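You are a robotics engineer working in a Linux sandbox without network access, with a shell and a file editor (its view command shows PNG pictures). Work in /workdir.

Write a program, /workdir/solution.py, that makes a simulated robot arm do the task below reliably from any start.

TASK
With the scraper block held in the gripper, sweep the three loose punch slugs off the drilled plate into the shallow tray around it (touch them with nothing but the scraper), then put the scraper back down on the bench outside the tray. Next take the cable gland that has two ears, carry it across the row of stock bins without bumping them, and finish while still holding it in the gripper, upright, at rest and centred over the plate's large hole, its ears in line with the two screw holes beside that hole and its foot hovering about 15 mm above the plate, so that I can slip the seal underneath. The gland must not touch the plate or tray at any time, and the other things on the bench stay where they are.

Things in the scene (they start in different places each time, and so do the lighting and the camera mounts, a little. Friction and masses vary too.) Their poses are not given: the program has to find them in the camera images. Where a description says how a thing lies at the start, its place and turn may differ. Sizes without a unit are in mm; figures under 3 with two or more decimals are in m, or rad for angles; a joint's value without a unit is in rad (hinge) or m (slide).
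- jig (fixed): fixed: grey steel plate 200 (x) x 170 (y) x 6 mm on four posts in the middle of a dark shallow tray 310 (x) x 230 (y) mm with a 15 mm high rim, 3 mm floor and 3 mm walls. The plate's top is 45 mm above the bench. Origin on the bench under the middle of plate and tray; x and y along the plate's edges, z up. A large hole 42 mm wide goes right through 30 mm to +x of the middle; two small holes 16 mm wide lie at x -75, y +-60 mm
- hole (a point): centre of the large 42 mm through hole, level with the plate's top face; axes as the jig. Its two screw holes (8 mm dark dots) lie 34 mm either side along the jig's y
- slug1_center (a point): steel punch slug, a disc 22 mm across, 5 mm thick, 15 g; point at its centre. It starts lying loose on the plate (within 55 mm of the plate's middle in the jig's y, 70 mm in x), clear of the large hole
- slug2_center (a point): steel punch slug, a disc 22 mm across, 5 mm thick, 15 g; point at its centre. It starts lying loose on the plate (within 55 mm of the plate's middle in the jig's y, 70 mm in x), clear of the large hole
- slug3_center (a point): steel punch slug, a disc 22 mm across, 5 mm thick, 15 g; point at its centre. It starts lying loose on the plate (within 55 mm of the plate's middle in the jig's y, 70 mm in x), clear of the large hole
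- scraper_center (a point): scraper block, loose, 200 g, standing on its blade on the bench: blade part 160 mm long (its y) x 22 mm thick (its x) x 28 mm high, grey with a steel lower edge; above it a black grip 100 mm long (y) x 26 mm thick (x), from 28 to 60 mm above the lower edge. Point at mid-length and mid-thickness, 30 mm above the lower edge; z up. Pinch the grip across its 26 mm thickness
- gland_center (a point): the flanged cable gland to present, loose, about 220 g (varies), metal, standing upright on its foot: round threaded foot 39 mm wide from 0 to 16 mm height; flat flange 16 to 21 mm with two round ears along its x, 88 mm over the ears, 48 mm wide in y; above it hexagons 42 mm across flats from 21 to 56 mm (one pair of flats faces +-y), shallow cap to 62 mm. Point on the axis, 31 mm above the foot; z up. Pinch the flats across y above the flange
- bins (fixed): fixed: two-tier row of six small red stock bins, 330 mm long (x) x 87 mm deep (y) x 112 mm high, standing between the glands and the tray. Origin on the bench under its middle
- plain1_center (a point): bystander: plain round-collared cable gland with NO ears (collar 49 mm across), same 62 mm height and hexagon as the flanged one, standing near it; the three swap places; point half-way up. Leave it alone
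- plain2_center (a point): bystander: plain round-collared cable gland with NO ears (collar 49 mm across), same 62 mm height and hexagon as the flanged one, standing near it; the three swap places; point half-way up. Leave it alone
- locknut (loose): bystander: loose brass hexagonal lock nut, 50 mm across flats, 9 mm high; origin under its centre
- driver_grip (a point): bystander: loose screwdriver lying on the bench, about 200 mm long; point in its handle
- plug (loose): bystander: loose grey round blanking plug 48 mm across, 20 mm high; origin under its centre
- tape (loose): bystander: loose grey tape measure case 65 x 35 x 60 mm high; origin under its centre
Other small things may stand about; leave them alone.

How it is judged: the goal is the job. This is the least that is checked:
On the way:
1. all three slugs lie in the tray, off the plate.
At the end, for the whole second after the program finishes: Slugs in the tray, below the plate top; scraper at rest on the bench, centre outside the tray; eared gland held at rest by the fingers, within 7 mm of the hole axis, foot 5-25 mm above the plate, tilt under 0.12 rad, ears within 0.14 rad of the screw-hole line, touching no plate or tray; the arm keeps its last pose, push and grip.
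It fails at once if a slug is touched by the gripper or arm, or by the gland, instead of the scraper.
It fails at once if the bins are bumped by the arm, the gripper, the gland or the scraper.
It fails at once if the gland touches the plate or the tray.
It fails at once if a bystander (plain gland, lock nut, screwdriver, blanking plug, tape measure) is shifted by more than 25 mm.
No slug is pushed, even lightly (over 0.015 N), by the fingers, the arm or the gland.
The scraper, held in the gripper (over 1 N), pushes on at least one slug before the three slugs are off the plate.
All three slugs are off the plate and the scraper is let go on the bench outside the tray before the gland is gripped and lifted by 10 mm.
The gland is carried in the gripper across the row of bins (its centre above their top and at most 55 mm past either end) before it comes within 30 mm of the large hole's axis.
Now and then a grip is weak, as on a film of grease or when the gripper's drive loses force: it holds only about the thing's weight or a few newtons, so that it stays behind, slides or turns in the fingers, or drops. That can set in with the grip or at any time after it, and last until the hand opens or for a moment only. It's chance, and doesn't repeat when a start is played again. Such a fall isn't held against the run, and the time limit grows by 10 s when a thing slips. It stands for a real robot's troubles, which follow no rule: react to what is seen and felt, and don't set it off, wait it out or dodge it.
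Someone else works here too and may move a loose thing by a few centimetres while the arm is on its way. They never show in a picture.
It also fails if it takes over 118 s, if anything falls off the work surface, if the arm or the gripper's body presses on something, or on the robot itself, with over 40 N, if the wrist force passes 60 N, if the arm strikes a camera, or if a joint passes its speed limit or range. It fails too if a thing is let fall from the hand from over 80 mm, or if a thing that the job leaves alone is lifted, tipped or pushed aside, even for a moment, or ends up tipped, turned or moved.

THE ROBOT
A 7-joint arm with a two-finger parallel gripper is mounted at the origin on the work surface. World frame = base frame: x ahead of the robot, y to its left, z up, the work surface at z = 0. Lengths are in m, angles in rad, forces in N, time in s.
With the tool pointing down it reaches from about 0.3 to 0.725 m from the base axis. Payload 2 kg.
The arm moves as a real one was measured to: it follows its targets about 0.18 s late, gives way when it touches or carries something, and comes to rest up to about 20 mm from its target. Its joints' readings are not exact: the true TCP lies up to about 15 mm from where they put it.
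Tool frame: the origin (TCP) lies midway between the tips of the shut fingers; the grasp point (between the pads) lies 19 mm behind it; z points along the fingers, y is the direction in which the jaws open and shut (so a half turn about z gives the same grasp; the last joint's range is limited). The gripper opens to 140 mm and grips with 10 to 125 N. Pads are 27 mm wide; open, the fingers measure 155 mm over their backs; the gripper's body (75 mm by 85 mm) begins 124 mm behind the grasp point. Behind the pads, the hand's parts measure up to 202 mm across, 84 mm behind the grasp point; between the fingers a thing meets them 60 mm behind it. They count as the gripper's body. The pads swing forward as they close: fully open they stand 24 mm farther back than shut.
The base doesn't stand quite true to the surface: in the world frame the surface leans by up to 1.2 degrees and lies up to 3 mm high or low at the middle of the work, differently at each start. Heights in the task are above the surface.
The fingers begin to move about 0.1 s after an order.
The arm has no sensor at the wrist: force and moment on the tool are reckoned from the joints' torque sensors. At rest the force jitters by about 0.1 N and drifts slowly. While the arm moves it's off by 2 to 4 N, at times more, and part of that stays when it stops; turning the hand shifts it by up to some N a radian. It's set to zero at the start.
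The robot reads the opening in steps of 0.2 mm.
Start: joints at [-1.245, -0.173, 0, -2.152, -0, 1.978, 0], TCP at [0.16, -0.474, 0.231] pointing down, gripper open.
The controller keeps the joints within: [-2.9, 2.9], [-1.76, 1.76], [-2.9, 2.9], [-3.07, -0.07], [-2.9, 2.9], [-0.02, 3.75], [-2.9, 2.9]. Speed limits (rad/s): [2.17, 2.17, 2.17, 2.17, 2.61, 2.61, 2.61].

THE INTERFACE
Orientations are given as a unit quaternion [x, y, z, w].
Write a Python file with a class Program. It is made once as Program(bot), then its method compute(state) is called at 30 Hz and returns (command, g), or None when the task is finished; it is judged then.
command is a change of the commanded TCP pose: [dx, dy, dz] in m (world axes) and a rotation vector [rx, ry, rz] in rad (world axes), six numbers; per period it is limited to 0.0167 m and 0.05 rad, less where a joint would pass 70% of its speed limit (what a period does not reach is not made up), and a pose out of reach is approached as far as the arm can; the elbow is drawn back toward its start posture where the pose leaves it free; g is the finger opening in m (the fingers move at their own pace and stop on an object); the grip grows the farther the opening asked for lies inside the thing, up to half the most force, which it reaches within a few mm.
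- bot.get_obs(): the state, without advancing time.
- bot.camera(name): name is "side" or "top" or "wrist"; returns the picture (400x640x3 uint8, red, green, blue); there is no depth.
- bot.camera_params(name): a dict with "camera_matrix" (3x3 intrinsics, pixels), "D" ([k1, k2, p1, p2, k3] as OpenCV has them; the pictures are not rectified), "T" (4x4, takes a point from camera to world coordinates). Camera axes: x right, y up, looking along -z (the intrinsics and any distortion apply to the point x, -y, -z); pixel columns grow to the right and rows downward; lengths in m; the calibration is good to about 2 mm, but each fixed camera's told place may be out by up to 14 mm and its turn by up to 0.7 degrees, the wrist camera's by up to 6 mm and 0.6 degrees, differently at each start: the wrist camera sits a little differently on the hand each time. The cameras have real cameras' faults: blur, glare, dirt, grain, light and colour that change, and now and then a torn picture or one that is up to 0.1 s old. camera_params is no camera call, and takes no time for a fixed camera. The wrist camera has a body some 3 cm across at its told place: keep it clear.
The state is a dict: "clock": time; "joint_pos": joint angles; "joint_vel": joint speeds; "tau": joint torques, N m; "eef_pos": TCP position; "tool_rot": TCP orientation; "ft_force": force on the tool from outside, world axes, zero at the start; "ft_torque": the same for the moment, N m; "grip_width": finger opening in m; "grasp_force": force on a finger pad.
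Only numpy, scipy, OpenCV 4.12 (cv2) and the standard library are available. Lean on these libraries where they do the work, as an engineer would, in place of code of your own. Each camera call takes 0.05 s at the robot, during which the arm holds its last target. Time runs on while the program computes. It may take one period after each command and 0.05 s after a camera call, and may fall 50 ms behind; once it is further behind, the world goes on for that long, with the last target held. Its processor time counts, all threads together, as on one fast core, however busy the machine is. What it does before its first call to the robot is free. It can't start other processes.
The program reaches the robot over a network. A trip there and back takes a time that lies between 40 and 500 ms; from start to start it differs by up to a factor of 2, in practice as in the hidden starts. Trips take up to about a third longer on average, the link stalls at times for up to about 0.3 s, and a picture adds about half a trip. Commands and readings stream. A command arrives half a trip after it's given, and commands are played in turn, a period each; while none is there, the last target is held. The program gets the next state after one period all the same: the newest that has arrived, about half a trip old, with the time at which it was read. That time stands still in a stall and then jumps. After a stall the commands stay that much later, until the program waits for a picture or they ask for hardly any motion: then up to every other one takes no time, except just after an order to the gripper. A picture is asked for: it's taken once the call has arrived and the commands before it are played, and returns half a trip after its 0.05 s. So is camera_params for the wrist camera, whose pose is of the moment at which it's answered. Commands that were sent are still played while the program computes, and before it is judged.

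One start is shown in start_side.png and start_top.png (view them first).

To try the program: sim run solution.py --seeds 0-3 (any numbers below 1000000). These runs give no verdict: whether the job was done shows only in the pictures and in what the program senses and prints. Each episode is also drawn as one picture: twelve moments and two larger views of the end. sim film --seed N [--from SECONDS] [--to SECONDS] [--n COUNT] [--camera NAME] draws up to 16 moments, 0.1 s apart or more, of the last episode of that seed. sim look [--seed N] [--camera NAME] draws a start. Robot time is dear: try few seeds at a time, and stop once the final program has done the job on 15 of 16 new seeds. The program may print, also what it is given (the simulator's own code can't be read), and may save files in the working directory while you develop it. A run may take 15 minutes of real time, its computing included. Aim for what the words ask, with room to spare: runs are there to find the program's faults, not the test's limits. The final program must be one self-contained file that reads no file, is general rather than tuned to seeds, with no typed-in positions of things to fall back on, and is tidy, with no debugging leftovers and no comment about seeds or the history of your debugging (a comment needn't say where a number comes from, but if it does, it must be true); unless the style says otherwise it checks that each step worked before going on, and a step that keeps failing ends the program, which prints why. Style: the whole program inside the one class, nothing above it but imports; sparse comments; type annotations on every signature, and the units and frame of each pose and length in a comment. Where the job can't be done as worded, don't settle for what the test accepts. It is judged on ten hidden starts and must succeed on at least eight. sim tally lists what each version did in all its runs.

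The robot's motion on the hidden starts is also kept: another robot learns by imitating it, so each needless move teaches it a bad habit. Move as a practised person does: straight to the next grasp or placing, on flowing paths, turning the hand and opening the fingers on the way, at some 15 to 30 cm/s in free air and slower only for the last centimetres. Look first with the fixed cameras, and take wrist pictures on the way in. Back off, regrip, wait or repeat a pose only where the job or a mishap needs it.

View /workdir/start_side.png

View /workdir/start_top.png

```bash
cd /workdir; ls -la; sim --help; sim run --help; sim look --help; sim film --help; nproc; python3 -V
```

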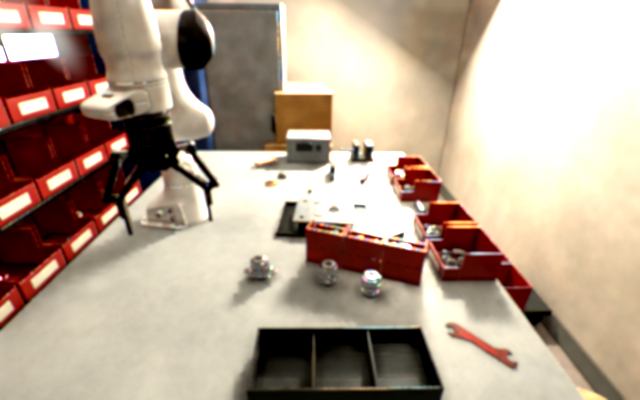

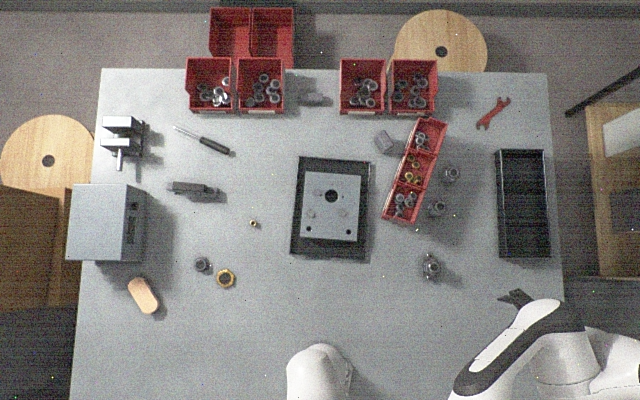

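```text
total 804
drwxr-xr-x  3 agent agent   4096 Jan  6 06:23 .
drwxr-xr-x 23 root  root    4096 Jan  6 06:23 ..
drwxr-xr-x  2 agent agent   4096 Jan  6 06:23 pics
-rw-r--r--  1 agent agent 280976 Jan  1  1970 start_side.png
-rw-r--r--  1 agent agent 527101 Jan  1  1970 start_top.png
usage: sim [-h] {run,look,film,tally} ...

positional arguments:
  {run,look,film,tally}

options:
  -h, --help            show this help message and exit
usage: sim run [-h] [--seeds SEEDS] [--film] program

positional arguments:
  program

options:
  -h, --help     show this help message and exit
  --seeds SEEDS
  --film
usage: sim look [-h] [--seed SEED] [--camera CAMERA]

options:
  -h, --help       show this help message and exit
  --seed SEED
  --camera CAMERA
usage: sim film [-h] [--seed SEED] [--from START] [--to STOP] [--n N]
                [--camera CAMERA]

options:
  -h, --help       show this help message and exit
  --seed SEED
  --from START
  --to STOP
  --n N
  --camera CAMERA
4
Python 3.13.15
```

```bash
cd /workdir; for s in 0 1 2 3 4 5; do sim look --seed $s --camera top; done; sim look --seed 0 --camera wrist; sim look --seed 1; ls pics; sim tally; python3 -c "import cv2,scipy,numpy;print(cv2.__version__,scipy.__version__,numpy.__version__)"; pip list 2>/dev/null
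```

```text
picture: /workdir/pics/look_1.png
picture: /workdir/pics/look_2.png
picture: /workdir/pics/look_3.png
picture: /workdir/pics/look_4.png
picture: /workdir/pics/look_5.png
picture: /workdir/pics/look_6.png
picture: /workdir/pics/look_7.png
picture: /workdir/pics/look_8.png
look_1.png
look_2.png
look_3.png
look_4.png
look_5.png
look_6.png
look_7.png
look_8.png
no runs yet
4.12.0 1.16.1 2.3.5
```

```bash
cd /workdir; python3 -c "
import cv2,numpy as np
I=[cv2.imread(f'pics/look_{i}.png') for i in range(1,9)]
print([i.shape for i in I])
I=[cv2.resize(i,(640,400)) for i in I]
cv2.imwrite('m.png',np.vstack([np.hstack(I[k:k+2]) for k in (0,2,4,6)]))"
```

View /workdir/m.png

```text
[(400, 640, 3), (400, 640, 3), (400, 640, 3), (400, 640, 3), (400, 640, 3), (400, 640, 3), (400, 640, 3), (400, 640, 3)]
```

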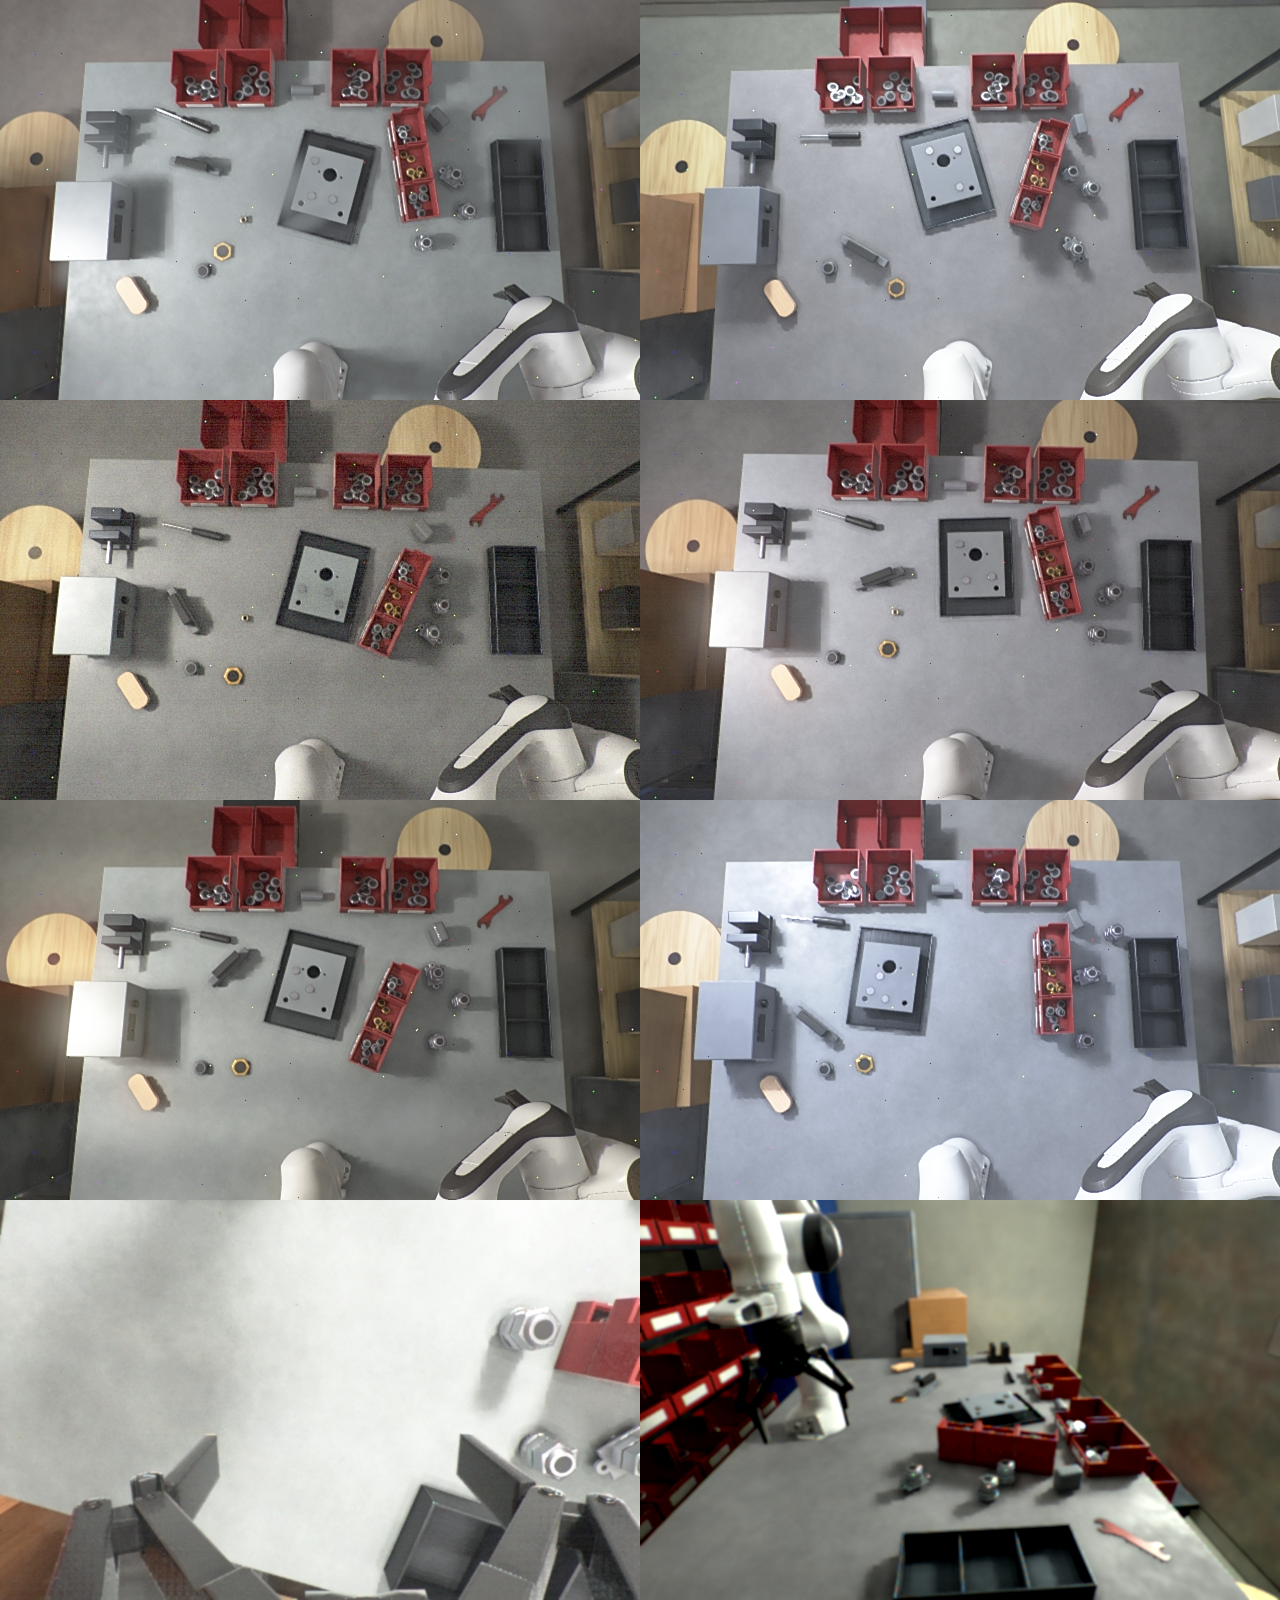

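```bash
cd /workdir; mkdir -p d; cat > probe0.py <<'E'
import numpy as np, pickle, time, os
class Program:
    def __init__(s,bot):
        s.bot=bot
    def compute(s,st):
        b=s.bot
        d={'st':st}
        for c in ('top','side','wrist'):
            d[c+'_p']=b.camera_params(c); d[c]=b.camera(c); print(c,b.get_obs()['clock'])
        d['top2']=b.camera('top')
        np.set_printoptions(precision=4,suppress=True)
        print(st)
        for c in ('top','side','wrist'): print(c,d[c+'_p'])
        print(os.getcwd())
        pickle.dump(d,open('d/s_%d.pkl'%time.time_ns(),'wb'))
        return None
E
sim run probe0.py --seeds 0-1; ls d
```

```text
seed 0: ran (3.23 s)
  peaks (forces smoothed over 0.04 s; joint_speed as a share of its limit): {'wrist_N': 0.04, 'joint_speed': 0.0}
  printed:
    top 0.2667
    side 0.6833
    wrist 1.4
    {'clock': 0.0, 'joint_pos': array([-1.245 , -0.1745,  0.    , -2.1558, -0.    ,  1.9785,  0.    ]), 'joint_vel': array([-0.0012, -0.    , -0.0012,  0.0002,  0.0005,  0.0016,  0.0001]), 'tau': array([ -0.1138, -25.4556,  -0.2517,  24.3493,   0.649 ,   2.6816,
             0.041 ]), 'eef_pos': array([ 0.1595, -0.4722,  0.2298]), 'tool_rot': array([ 0.8124, -0.5831, -0.0012, -0.0008]), 'ft_force': array([0., 0., 0.]), 'ft_torque': array([-0.0043, -0.0028, -0.0065]), 'grasp_force': 0.0, 'grip_width': 0.139957}
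    top {'camera_matrix': array([[391.97,   0.  , 324.31],
           [  0.  , 391.51, 203.04],
           [  0.  ,   0.  ,   1.  ]]), 'D': array([-0.0529,  0.0582,  0.0001,  0.0002, -0.0191]), 'T': array([[-0.013 ,  0.992 , -0.1254,  0.3387],
           [-0.9999, -0.0141, -0.0081, -0.0373],
           [-0.0098,  0.1253,  0.9921,  1.1969],
           [ 0.    ,  0.    ,  0.    ,  1.    ]])}
    side {'camera_matrix': array([[334.2857,   0.    , 321.5   ],
           [  0.    , 334.2857, 205.5   ],
           [  0.    ,   0.    ,   1.    ]]), 'D': array([-0.0298,  0.    ,  0.    ,  0.    ,  0.    ]), 'T': array([[ 0.9995,  0.0117, -0.0308,  0.4429],
           [-0.0329,  0.4145, -0.9094, -1.0629],
           [ 0.0021,  0.91  ,  0.4147,  0.5336],
           [ 0.    ,  0.    ,  0.    ,  1.    ]])}
    wrist {'camera_matrix': array([[360.3333,   0.    , 320.3333],
           [  0.    , 360.1667, 199.8333],
           [  0.    ,   0.    ,   1.    ]]), 'D': array([-0.028 ,  0.0185,  0.    ,  0.    ,  0.    ]), 'T': array([[ 0.9473, -0.3125, -0.0709,  0.1277],
           [ 0.3204,  0.9233,  0.212 , -0.405 ],
           [-0.0008, -0.2235,  0.9747,  0.4551],
           [ 0.    ,  0.    ,  0.    ,  1.    ]])}
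    /workdir
seed 1: ran (3.62 s)
  peaks (forces smoothed over 0.04 s; joint_speed as a share of its limit): {'wrist_N': 0.07, 'joint_speed': 0.0}
  printed:
    top 0.35
    side 0.825
    wrist 1.6667
    {'clock': 0.0, 'joint_pos': array([-1.245 , -0.1745,  0.    , -2.1558,  0.    ,  1.9785, -0.    ]), 'joint_vel': array([-0.0008, -0.0006,  0.0015,  0.0009,  0.0008,  0.0005,  0.0006]), 'tau': array([  0.3931, -25.6062,   0.3485,  24.347 ,   0.6938,   2.6766,
             0.0389]), 'eef_pos': array([ 0.1595, -0.4722,  0.2298]), 'tool_rot': array([ 0.8124, -0.5831, -0.0012, -0.0008]), 'ft_force': array([0., 0., 0.]), 'ft_torque': array([ 0.0064, -0.0146,  0.0043]), 'grasp_force': 0.0, 'grip_width': 0.139957}
    top {'camera_matrix': array([[391.97,   0.  , 324.31],
           [  0.  , 391.51, 203.04],
           [  0.  ,   0.  ,   1.  ]]), 'D': array([-0.0529,  0.0582,  0.0001,  0.0002, -0.0191]), 'T': array([[-0.0199,  0.9927, -0.1191,  0.3309],
           [-0.9998, -0.0206, -0.0048, -0.0091],
           [-0.0073,  0.1189,  0.9929,  1.2114],
           [ 0.    ,  0.    ,  0.    ,  1.    ]])}
    side {'camera_matrix': array([[334.2857,   0.    , 321.5   ],
           [  0.    , 334.2857, 205.5   ],
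           [  0.    ,   0.    ,   1.    ]]), 'D': array([-0.0298,  0.    ,  0.    ,  0.    ,  0.    ]), 'T': array([[ 0.9977,  0.0627, -0.0259,  0.4518],
           [-0.051 ,  0.4409, -0.8961, -1.0428],
           [-0.0448,  0.8954,  0.4431,  0.5593],
           [ 0.    ,  0.    ,  0.    ,  1.    ]])}
    wrist {'camera_matrix': array([[360.3333,   0.    , 320.3333],
           [  0.    , 360.1667, 199.8333],
           [  0.    ,   0.    ,   1.    ]]), 'D': array([-0.028 ,  0.0185,  0.    ,  0.    ,  0.    ]), 'T': array([[ 0.9473, -0.3125, -0.0709,  0.1277],
           [ 0.3204,  0.9233,  0.212 , -0.405 ],
           [-0.0008, -0.2235,  0.9747,  0.4551],
           [ 0.    ,  0.    ,  0.    ,  1.    ]])}
    /workdir
2 run
s_1799216681794252093.pkl
s_1799216683063200114.pkl
```

```bash
cd /workdir; mkdir -p top; for s in $(seq 0 59); do p=$(sim look --seed $s --camera top | awk '{print $2}'); mv $p top/$s.png; done
cat > u.py <<'E'
import numpy as np,cv2,pickle,glob
def proj(P,p):
    T=p['T'];c=(P-T[:3,3])@T[:3,:3]*[1,-1,-1]
    return cv2.projectPoints(c.reshape(-1,3),np.zeros(3),np.zeros(3),p['camera_matrix'],p['D'])[0].reshape(P.shape[:-1]+(2,))
def ortho(im,p,z,x0,x1,y0,y1,r):
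    X,Y=np.meshgrid(np.arange(x1,x0,-r),np.arange(y1,y0,-r),indexing='ij')
    uv=proj(np.dstack([X,Y,X*0+z]),p).astype('f4')
    return cv2.remap(im,uv[...,0],uv[...,1],cv2.INTER_CUBIC)
E
python3 -c "
from u import *
o=[]
for f in sorted(glob.glob('d/s_*')):
    d=pickle.load(open(f,'rb'));o.append(ortho(d['top'],d['top_p'],0.045,0.2,0.8,-0.6,0.6,0.001)[...,::-1])
cv2.imwrite('m.png',np.vstack(o))
I=[cv2.imread(f'top/{i}.png')[80:320,100:520] for i in range(6,30)]
cv2.imwrite('m2.png',np.vstack([np.hstack(I[k:k+4]) for k in range(0,24,4)]))
"
```

View /workdir/m.png

View /workdir/m2.png

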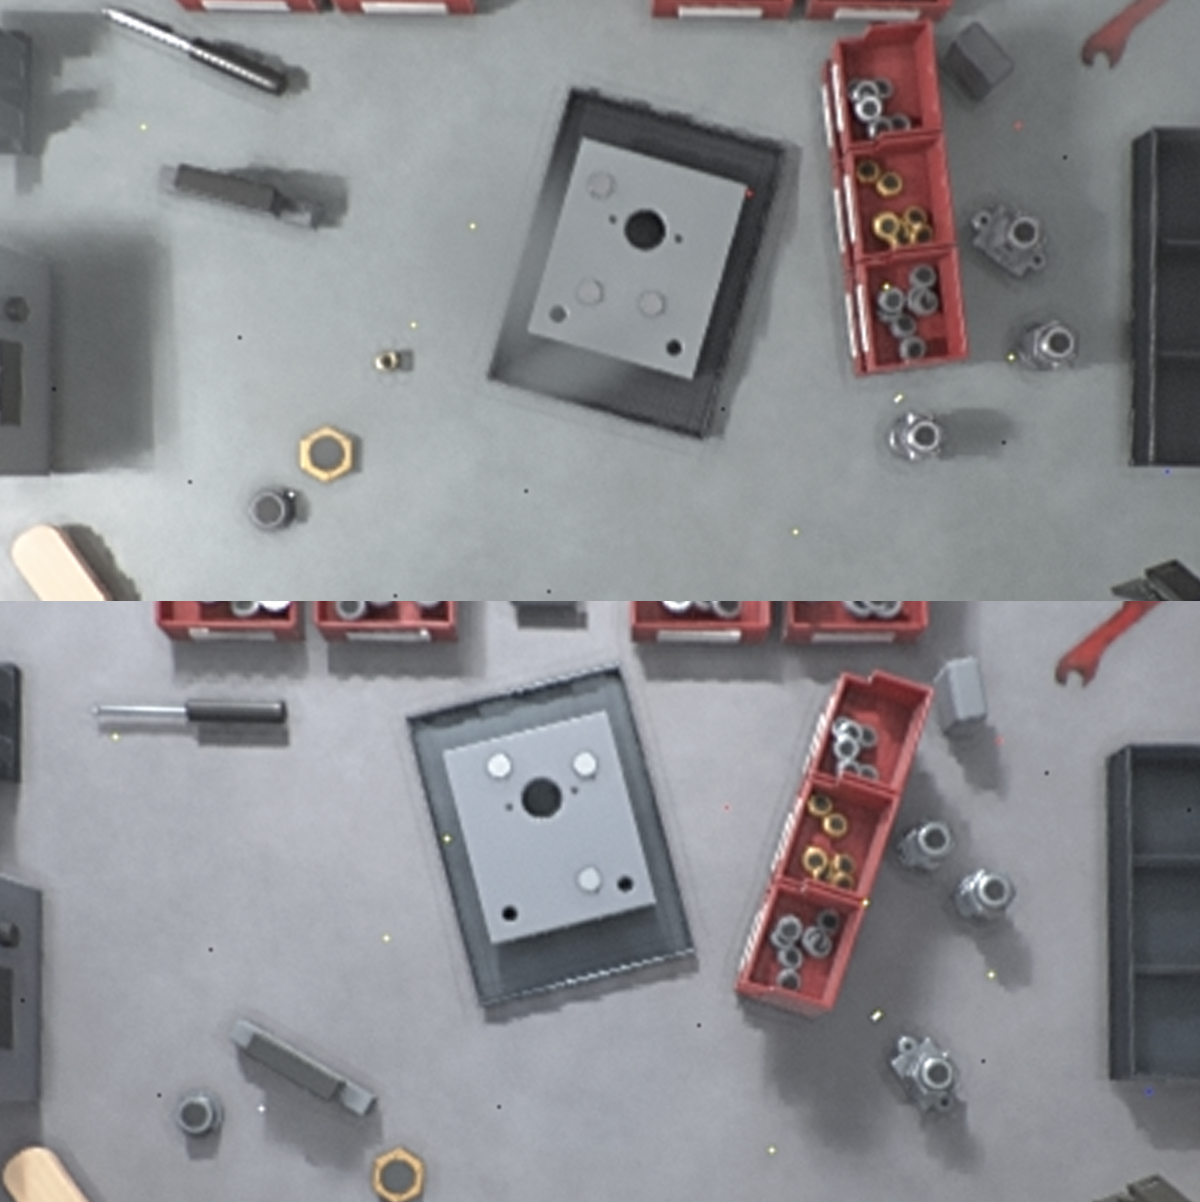

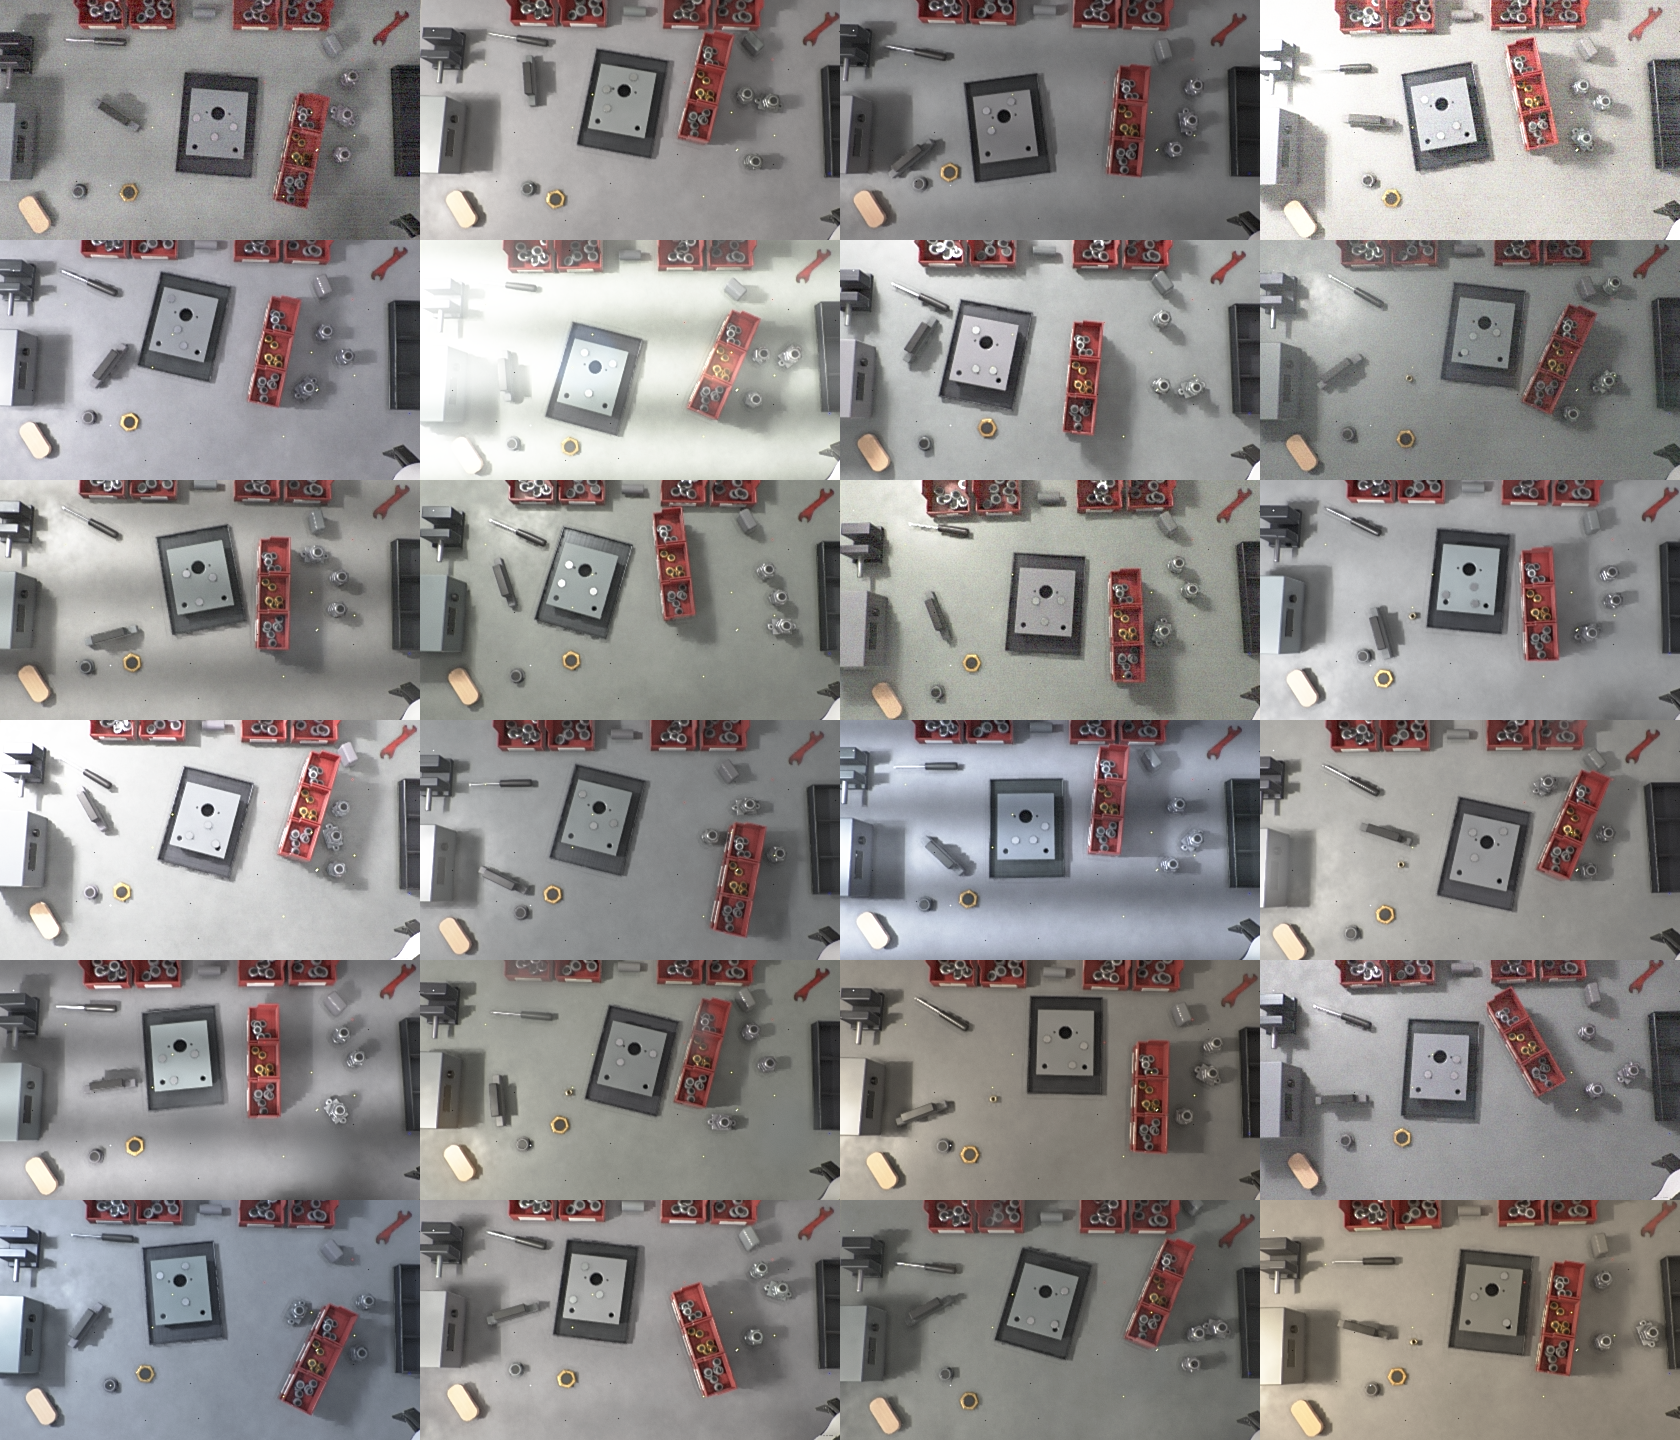

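```bash
cd /workdir; cat > probe1.py <<'E'
import numpy as np, pickle, time, os
from scipy.spatial.transform import Rotation as R
def rot(y): return R.from_euler('z',y)*R.from_euler('x',np.pi)
class Program:
    def __init__(s,bot):
        s.bot=bot; s.gen=s.main(); s.log=[]; s.pics=[]; s.g=0.14
    def compute(s,st):
        s.st=st
        try: c=next(s.gen)
        except StopIteration:
            pickle.dump((s.log,s.pics),open('d/p1.pkl','wb')); return None
        s.log.append((st,s.p.copy(),s.y,s.g))
        return c,s.g
    def move(s,p,y,T,hold=1.0):
        p0,y0=s.p.copy(),s.y;n=int(T*30)
        for i in range(1,n+1):
            u=i/n;u=u**3*(10-15*u+6*u*u)
            q=p0+(np.array(p)-p0)*u;yy=y0+(y-y0)*u
            c=np.r_[q-s.p,0,0,yy-s.y];s.p,s.y=q,yy
            yield c
        for i in range(int(hold*30)): yield np.zeros(6)
        st=s.st
        print(np.round(p,3),'err',np.round((st['eef_pos']-s.p)*1e3,1),np.round((R.from_quat(st['tool_rot'])*rot(s.y).inv()).as_rotvec(),3),'F',st['ft_force'].round(1),st['joint_pos'].round(2))
    def pic(s):
        t=s.st['clock'];im=s.bot.camera('wrist');o=s.bot.get_obs();s.pics.append((im,s.bot.camera_params('wrist'),o));print('pic',t,o['clock'])
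    def main(s):
        s.p=s.st['eef_pos'].copy();s.y=-1.245
        s.pic()
        s.g=0.07
        yield from s.move([.33,-.33,.22],0.6,2);s.pic()
        yield from s.move([.33,-.33,.13],0.6,1);s.pic()
        yield from s.move([.33,-.33,.09],0.6,.7);s.pic()
        yield from s.move([.33,-.33,.22],0.6,1,0)
        yield from s.move([.56,.05,.22],1.81,2.5);s.pic()
        yield from s.move([.60,.06,.12],1.81,1);s.pic()
        yield from s.move([.605,.06,.12],1.81,.3)
        yield from s.move([.610,.06,.12],1.81,.3)
        yield from s.move([.605,.06,.12],1.81,.3)
        yield from s.move([.605,.06,.115],1.81,.3)
        yield from s.move([.605,.06,.12],1.81,.3)
        s.g=0.0
        yield from s.move([.33,.295,.2],1.06,2);s.pic()
        s.g=0.07
        yield from s.move([.33,.295,.13],1.06,1);s.pic()
        yield from s.move([.33,.295,.09],1.06,.7);s.pic()
E
sim run probe1.py --seeds 1
python3 -c "
from u import *
L,P=pickle.load(open('d/p1.pkl','rb'))
I=[p[0][...,::-1] for p in P];I+=[I[0]*0]
cv2.imwrite('m.png',np.vstack([np.hstack(I[k:k+3]) for k in range(0,9,3)]))
"
```

View /workdir/m.png

```text
seed 1: ran (35.45 s)
  peaks (forces smoothed over 0.04 s; joint_speed as a share of its limit): {'wrist_N': 1.56, 'joint_speed': 0.46}
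  printed:
    pic 0.0 0.35
    [ 0.33 -0.33  0.22] err [-2.1 -1.3 -2.2] [ 0.004  0.022 -0.097] F [ 0.7  9.1 -0.3] [-0.86 -0.25  0.07 -2.26  0.01  1.99 -1.3 ]
    pic 3.6667 4.2083
    [ 0.33 -0.33  0.13] err [-2.8  2.5 -1.5] [ 0.008  0.012 -0.094] F [-1.4  8.9  0.7] [-0.83 -0.16  0.04 -2.42  0.01  2.24 -1.3 ]
    pic 6.5333 7.0667
    [ 0.33 -0.33  0.09] err [-2.4  3.3 -1. ] [ 0.01   0.009 -0.093] F [-0.1  8.9  1.5] [-0.81 -0.1   0.03 -2.46  0.01  2.35 -1.3 ]
    pic 9.0833 9.5917
    [ 0.33 -0.33  0.22] err [  1.1  -0.2 -86.6] [ 0.005  0.005 -0.093] F [ 1.5  8.2 -0.8] [-0.81 -0.16  0.02 -2.4   0.01  2.23 -1.3 ]
    [0.56 0.05 0.22] err [-3.4  3.2 -4.6] [ 0.013 -0.009 -0.103] F [-5.4  9.9 -0.9] [-0.15  0.    0.24 -1.99  0.01  2.01 -1.62]
    pic 14.4167 14.95
    [0.6  0.06 0.12] err [-7.4  1.6 -4.7] [ 0.012  0.012 -0.077] F [-6.1  9.6  0.7] [-0.02  0.23  0.12 -1.97 -0.02  2.18 -1.62]
    pic 17.2667 17.825
    [0.605 0.06  0.12 ] err [-8.1 -0.7 -2.6] [ 0.004  0.004 -0.078] F [-4.1  7.4 -0. ] [ 0.02  0.23  0.08 -1.96 -0.02  2.18 -1.62]
    [0.61 0.06 0.12] err [-6.5 -1.8 -3. ] [-0.001 -0.    -0.079] F [-5.6  8.1  0. ] [ 0.05  0.24  0.05 -1.94 -0.02  2.18 -1.62]
    [0.605 0.06  0.12 ] err [-1.4 -2.2 -3.1] [-0.004 -0.001 -0.079] F [-5.4  8.3 -0.1] [ 0.06  0.24  0.04 -1.94 -0.02  2.18 -1.62]
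    [0.605 0.06  0.115] err [-2.5 -2.9 -1.1] [-0.007  0.004 -0.079] F [-4.3 10.3  2. ] [ 0.07  0.25  0.03 -1.94 -0.02  2.18 -1.62]
    [0.605 0.06  0.12 ] err [-2.4 -3.2 -6.1] [-0.008  0.004 -0.079] F [-4.2 10.7  1.6] [ 0.08  0.25  0.02 -1.94 -0.02  2.18 -1.62]
    [0.33  0.295 0.2  ] err [ 5.6  2.3 -3.7] [ 0.004 -0.    -0.062] F [-0.7  8.7 -0.6] [ 0.48 -0.32  0.23 -2.38  0.08  2.07 -0.34]
    pic 27.6333 28.3
    [0.33  0.295 0.13 ] err [-4.2 -1.3 -0.5] [ 0.004  0.019 -0.067] F [-1.7 10.3  1. ] [ 0.6  -0.24  0.12 -2.49  0.06  2.24 -0.31]
    pic 30.6167 31.1417
    [0.33  0.295 0.09 ] err [-4.2 -1.7 -0.9] [ 0.003  0.019 -0.068] F [-1.9  9.   1.3] [ 0.65 -0.17  0.07 -2.54  0.04  2.36 -0.3 ]
    pic 33.1417 33.7
seed 1 drawn, picture: /workdir/pics/film_3_1.png
1 run
```

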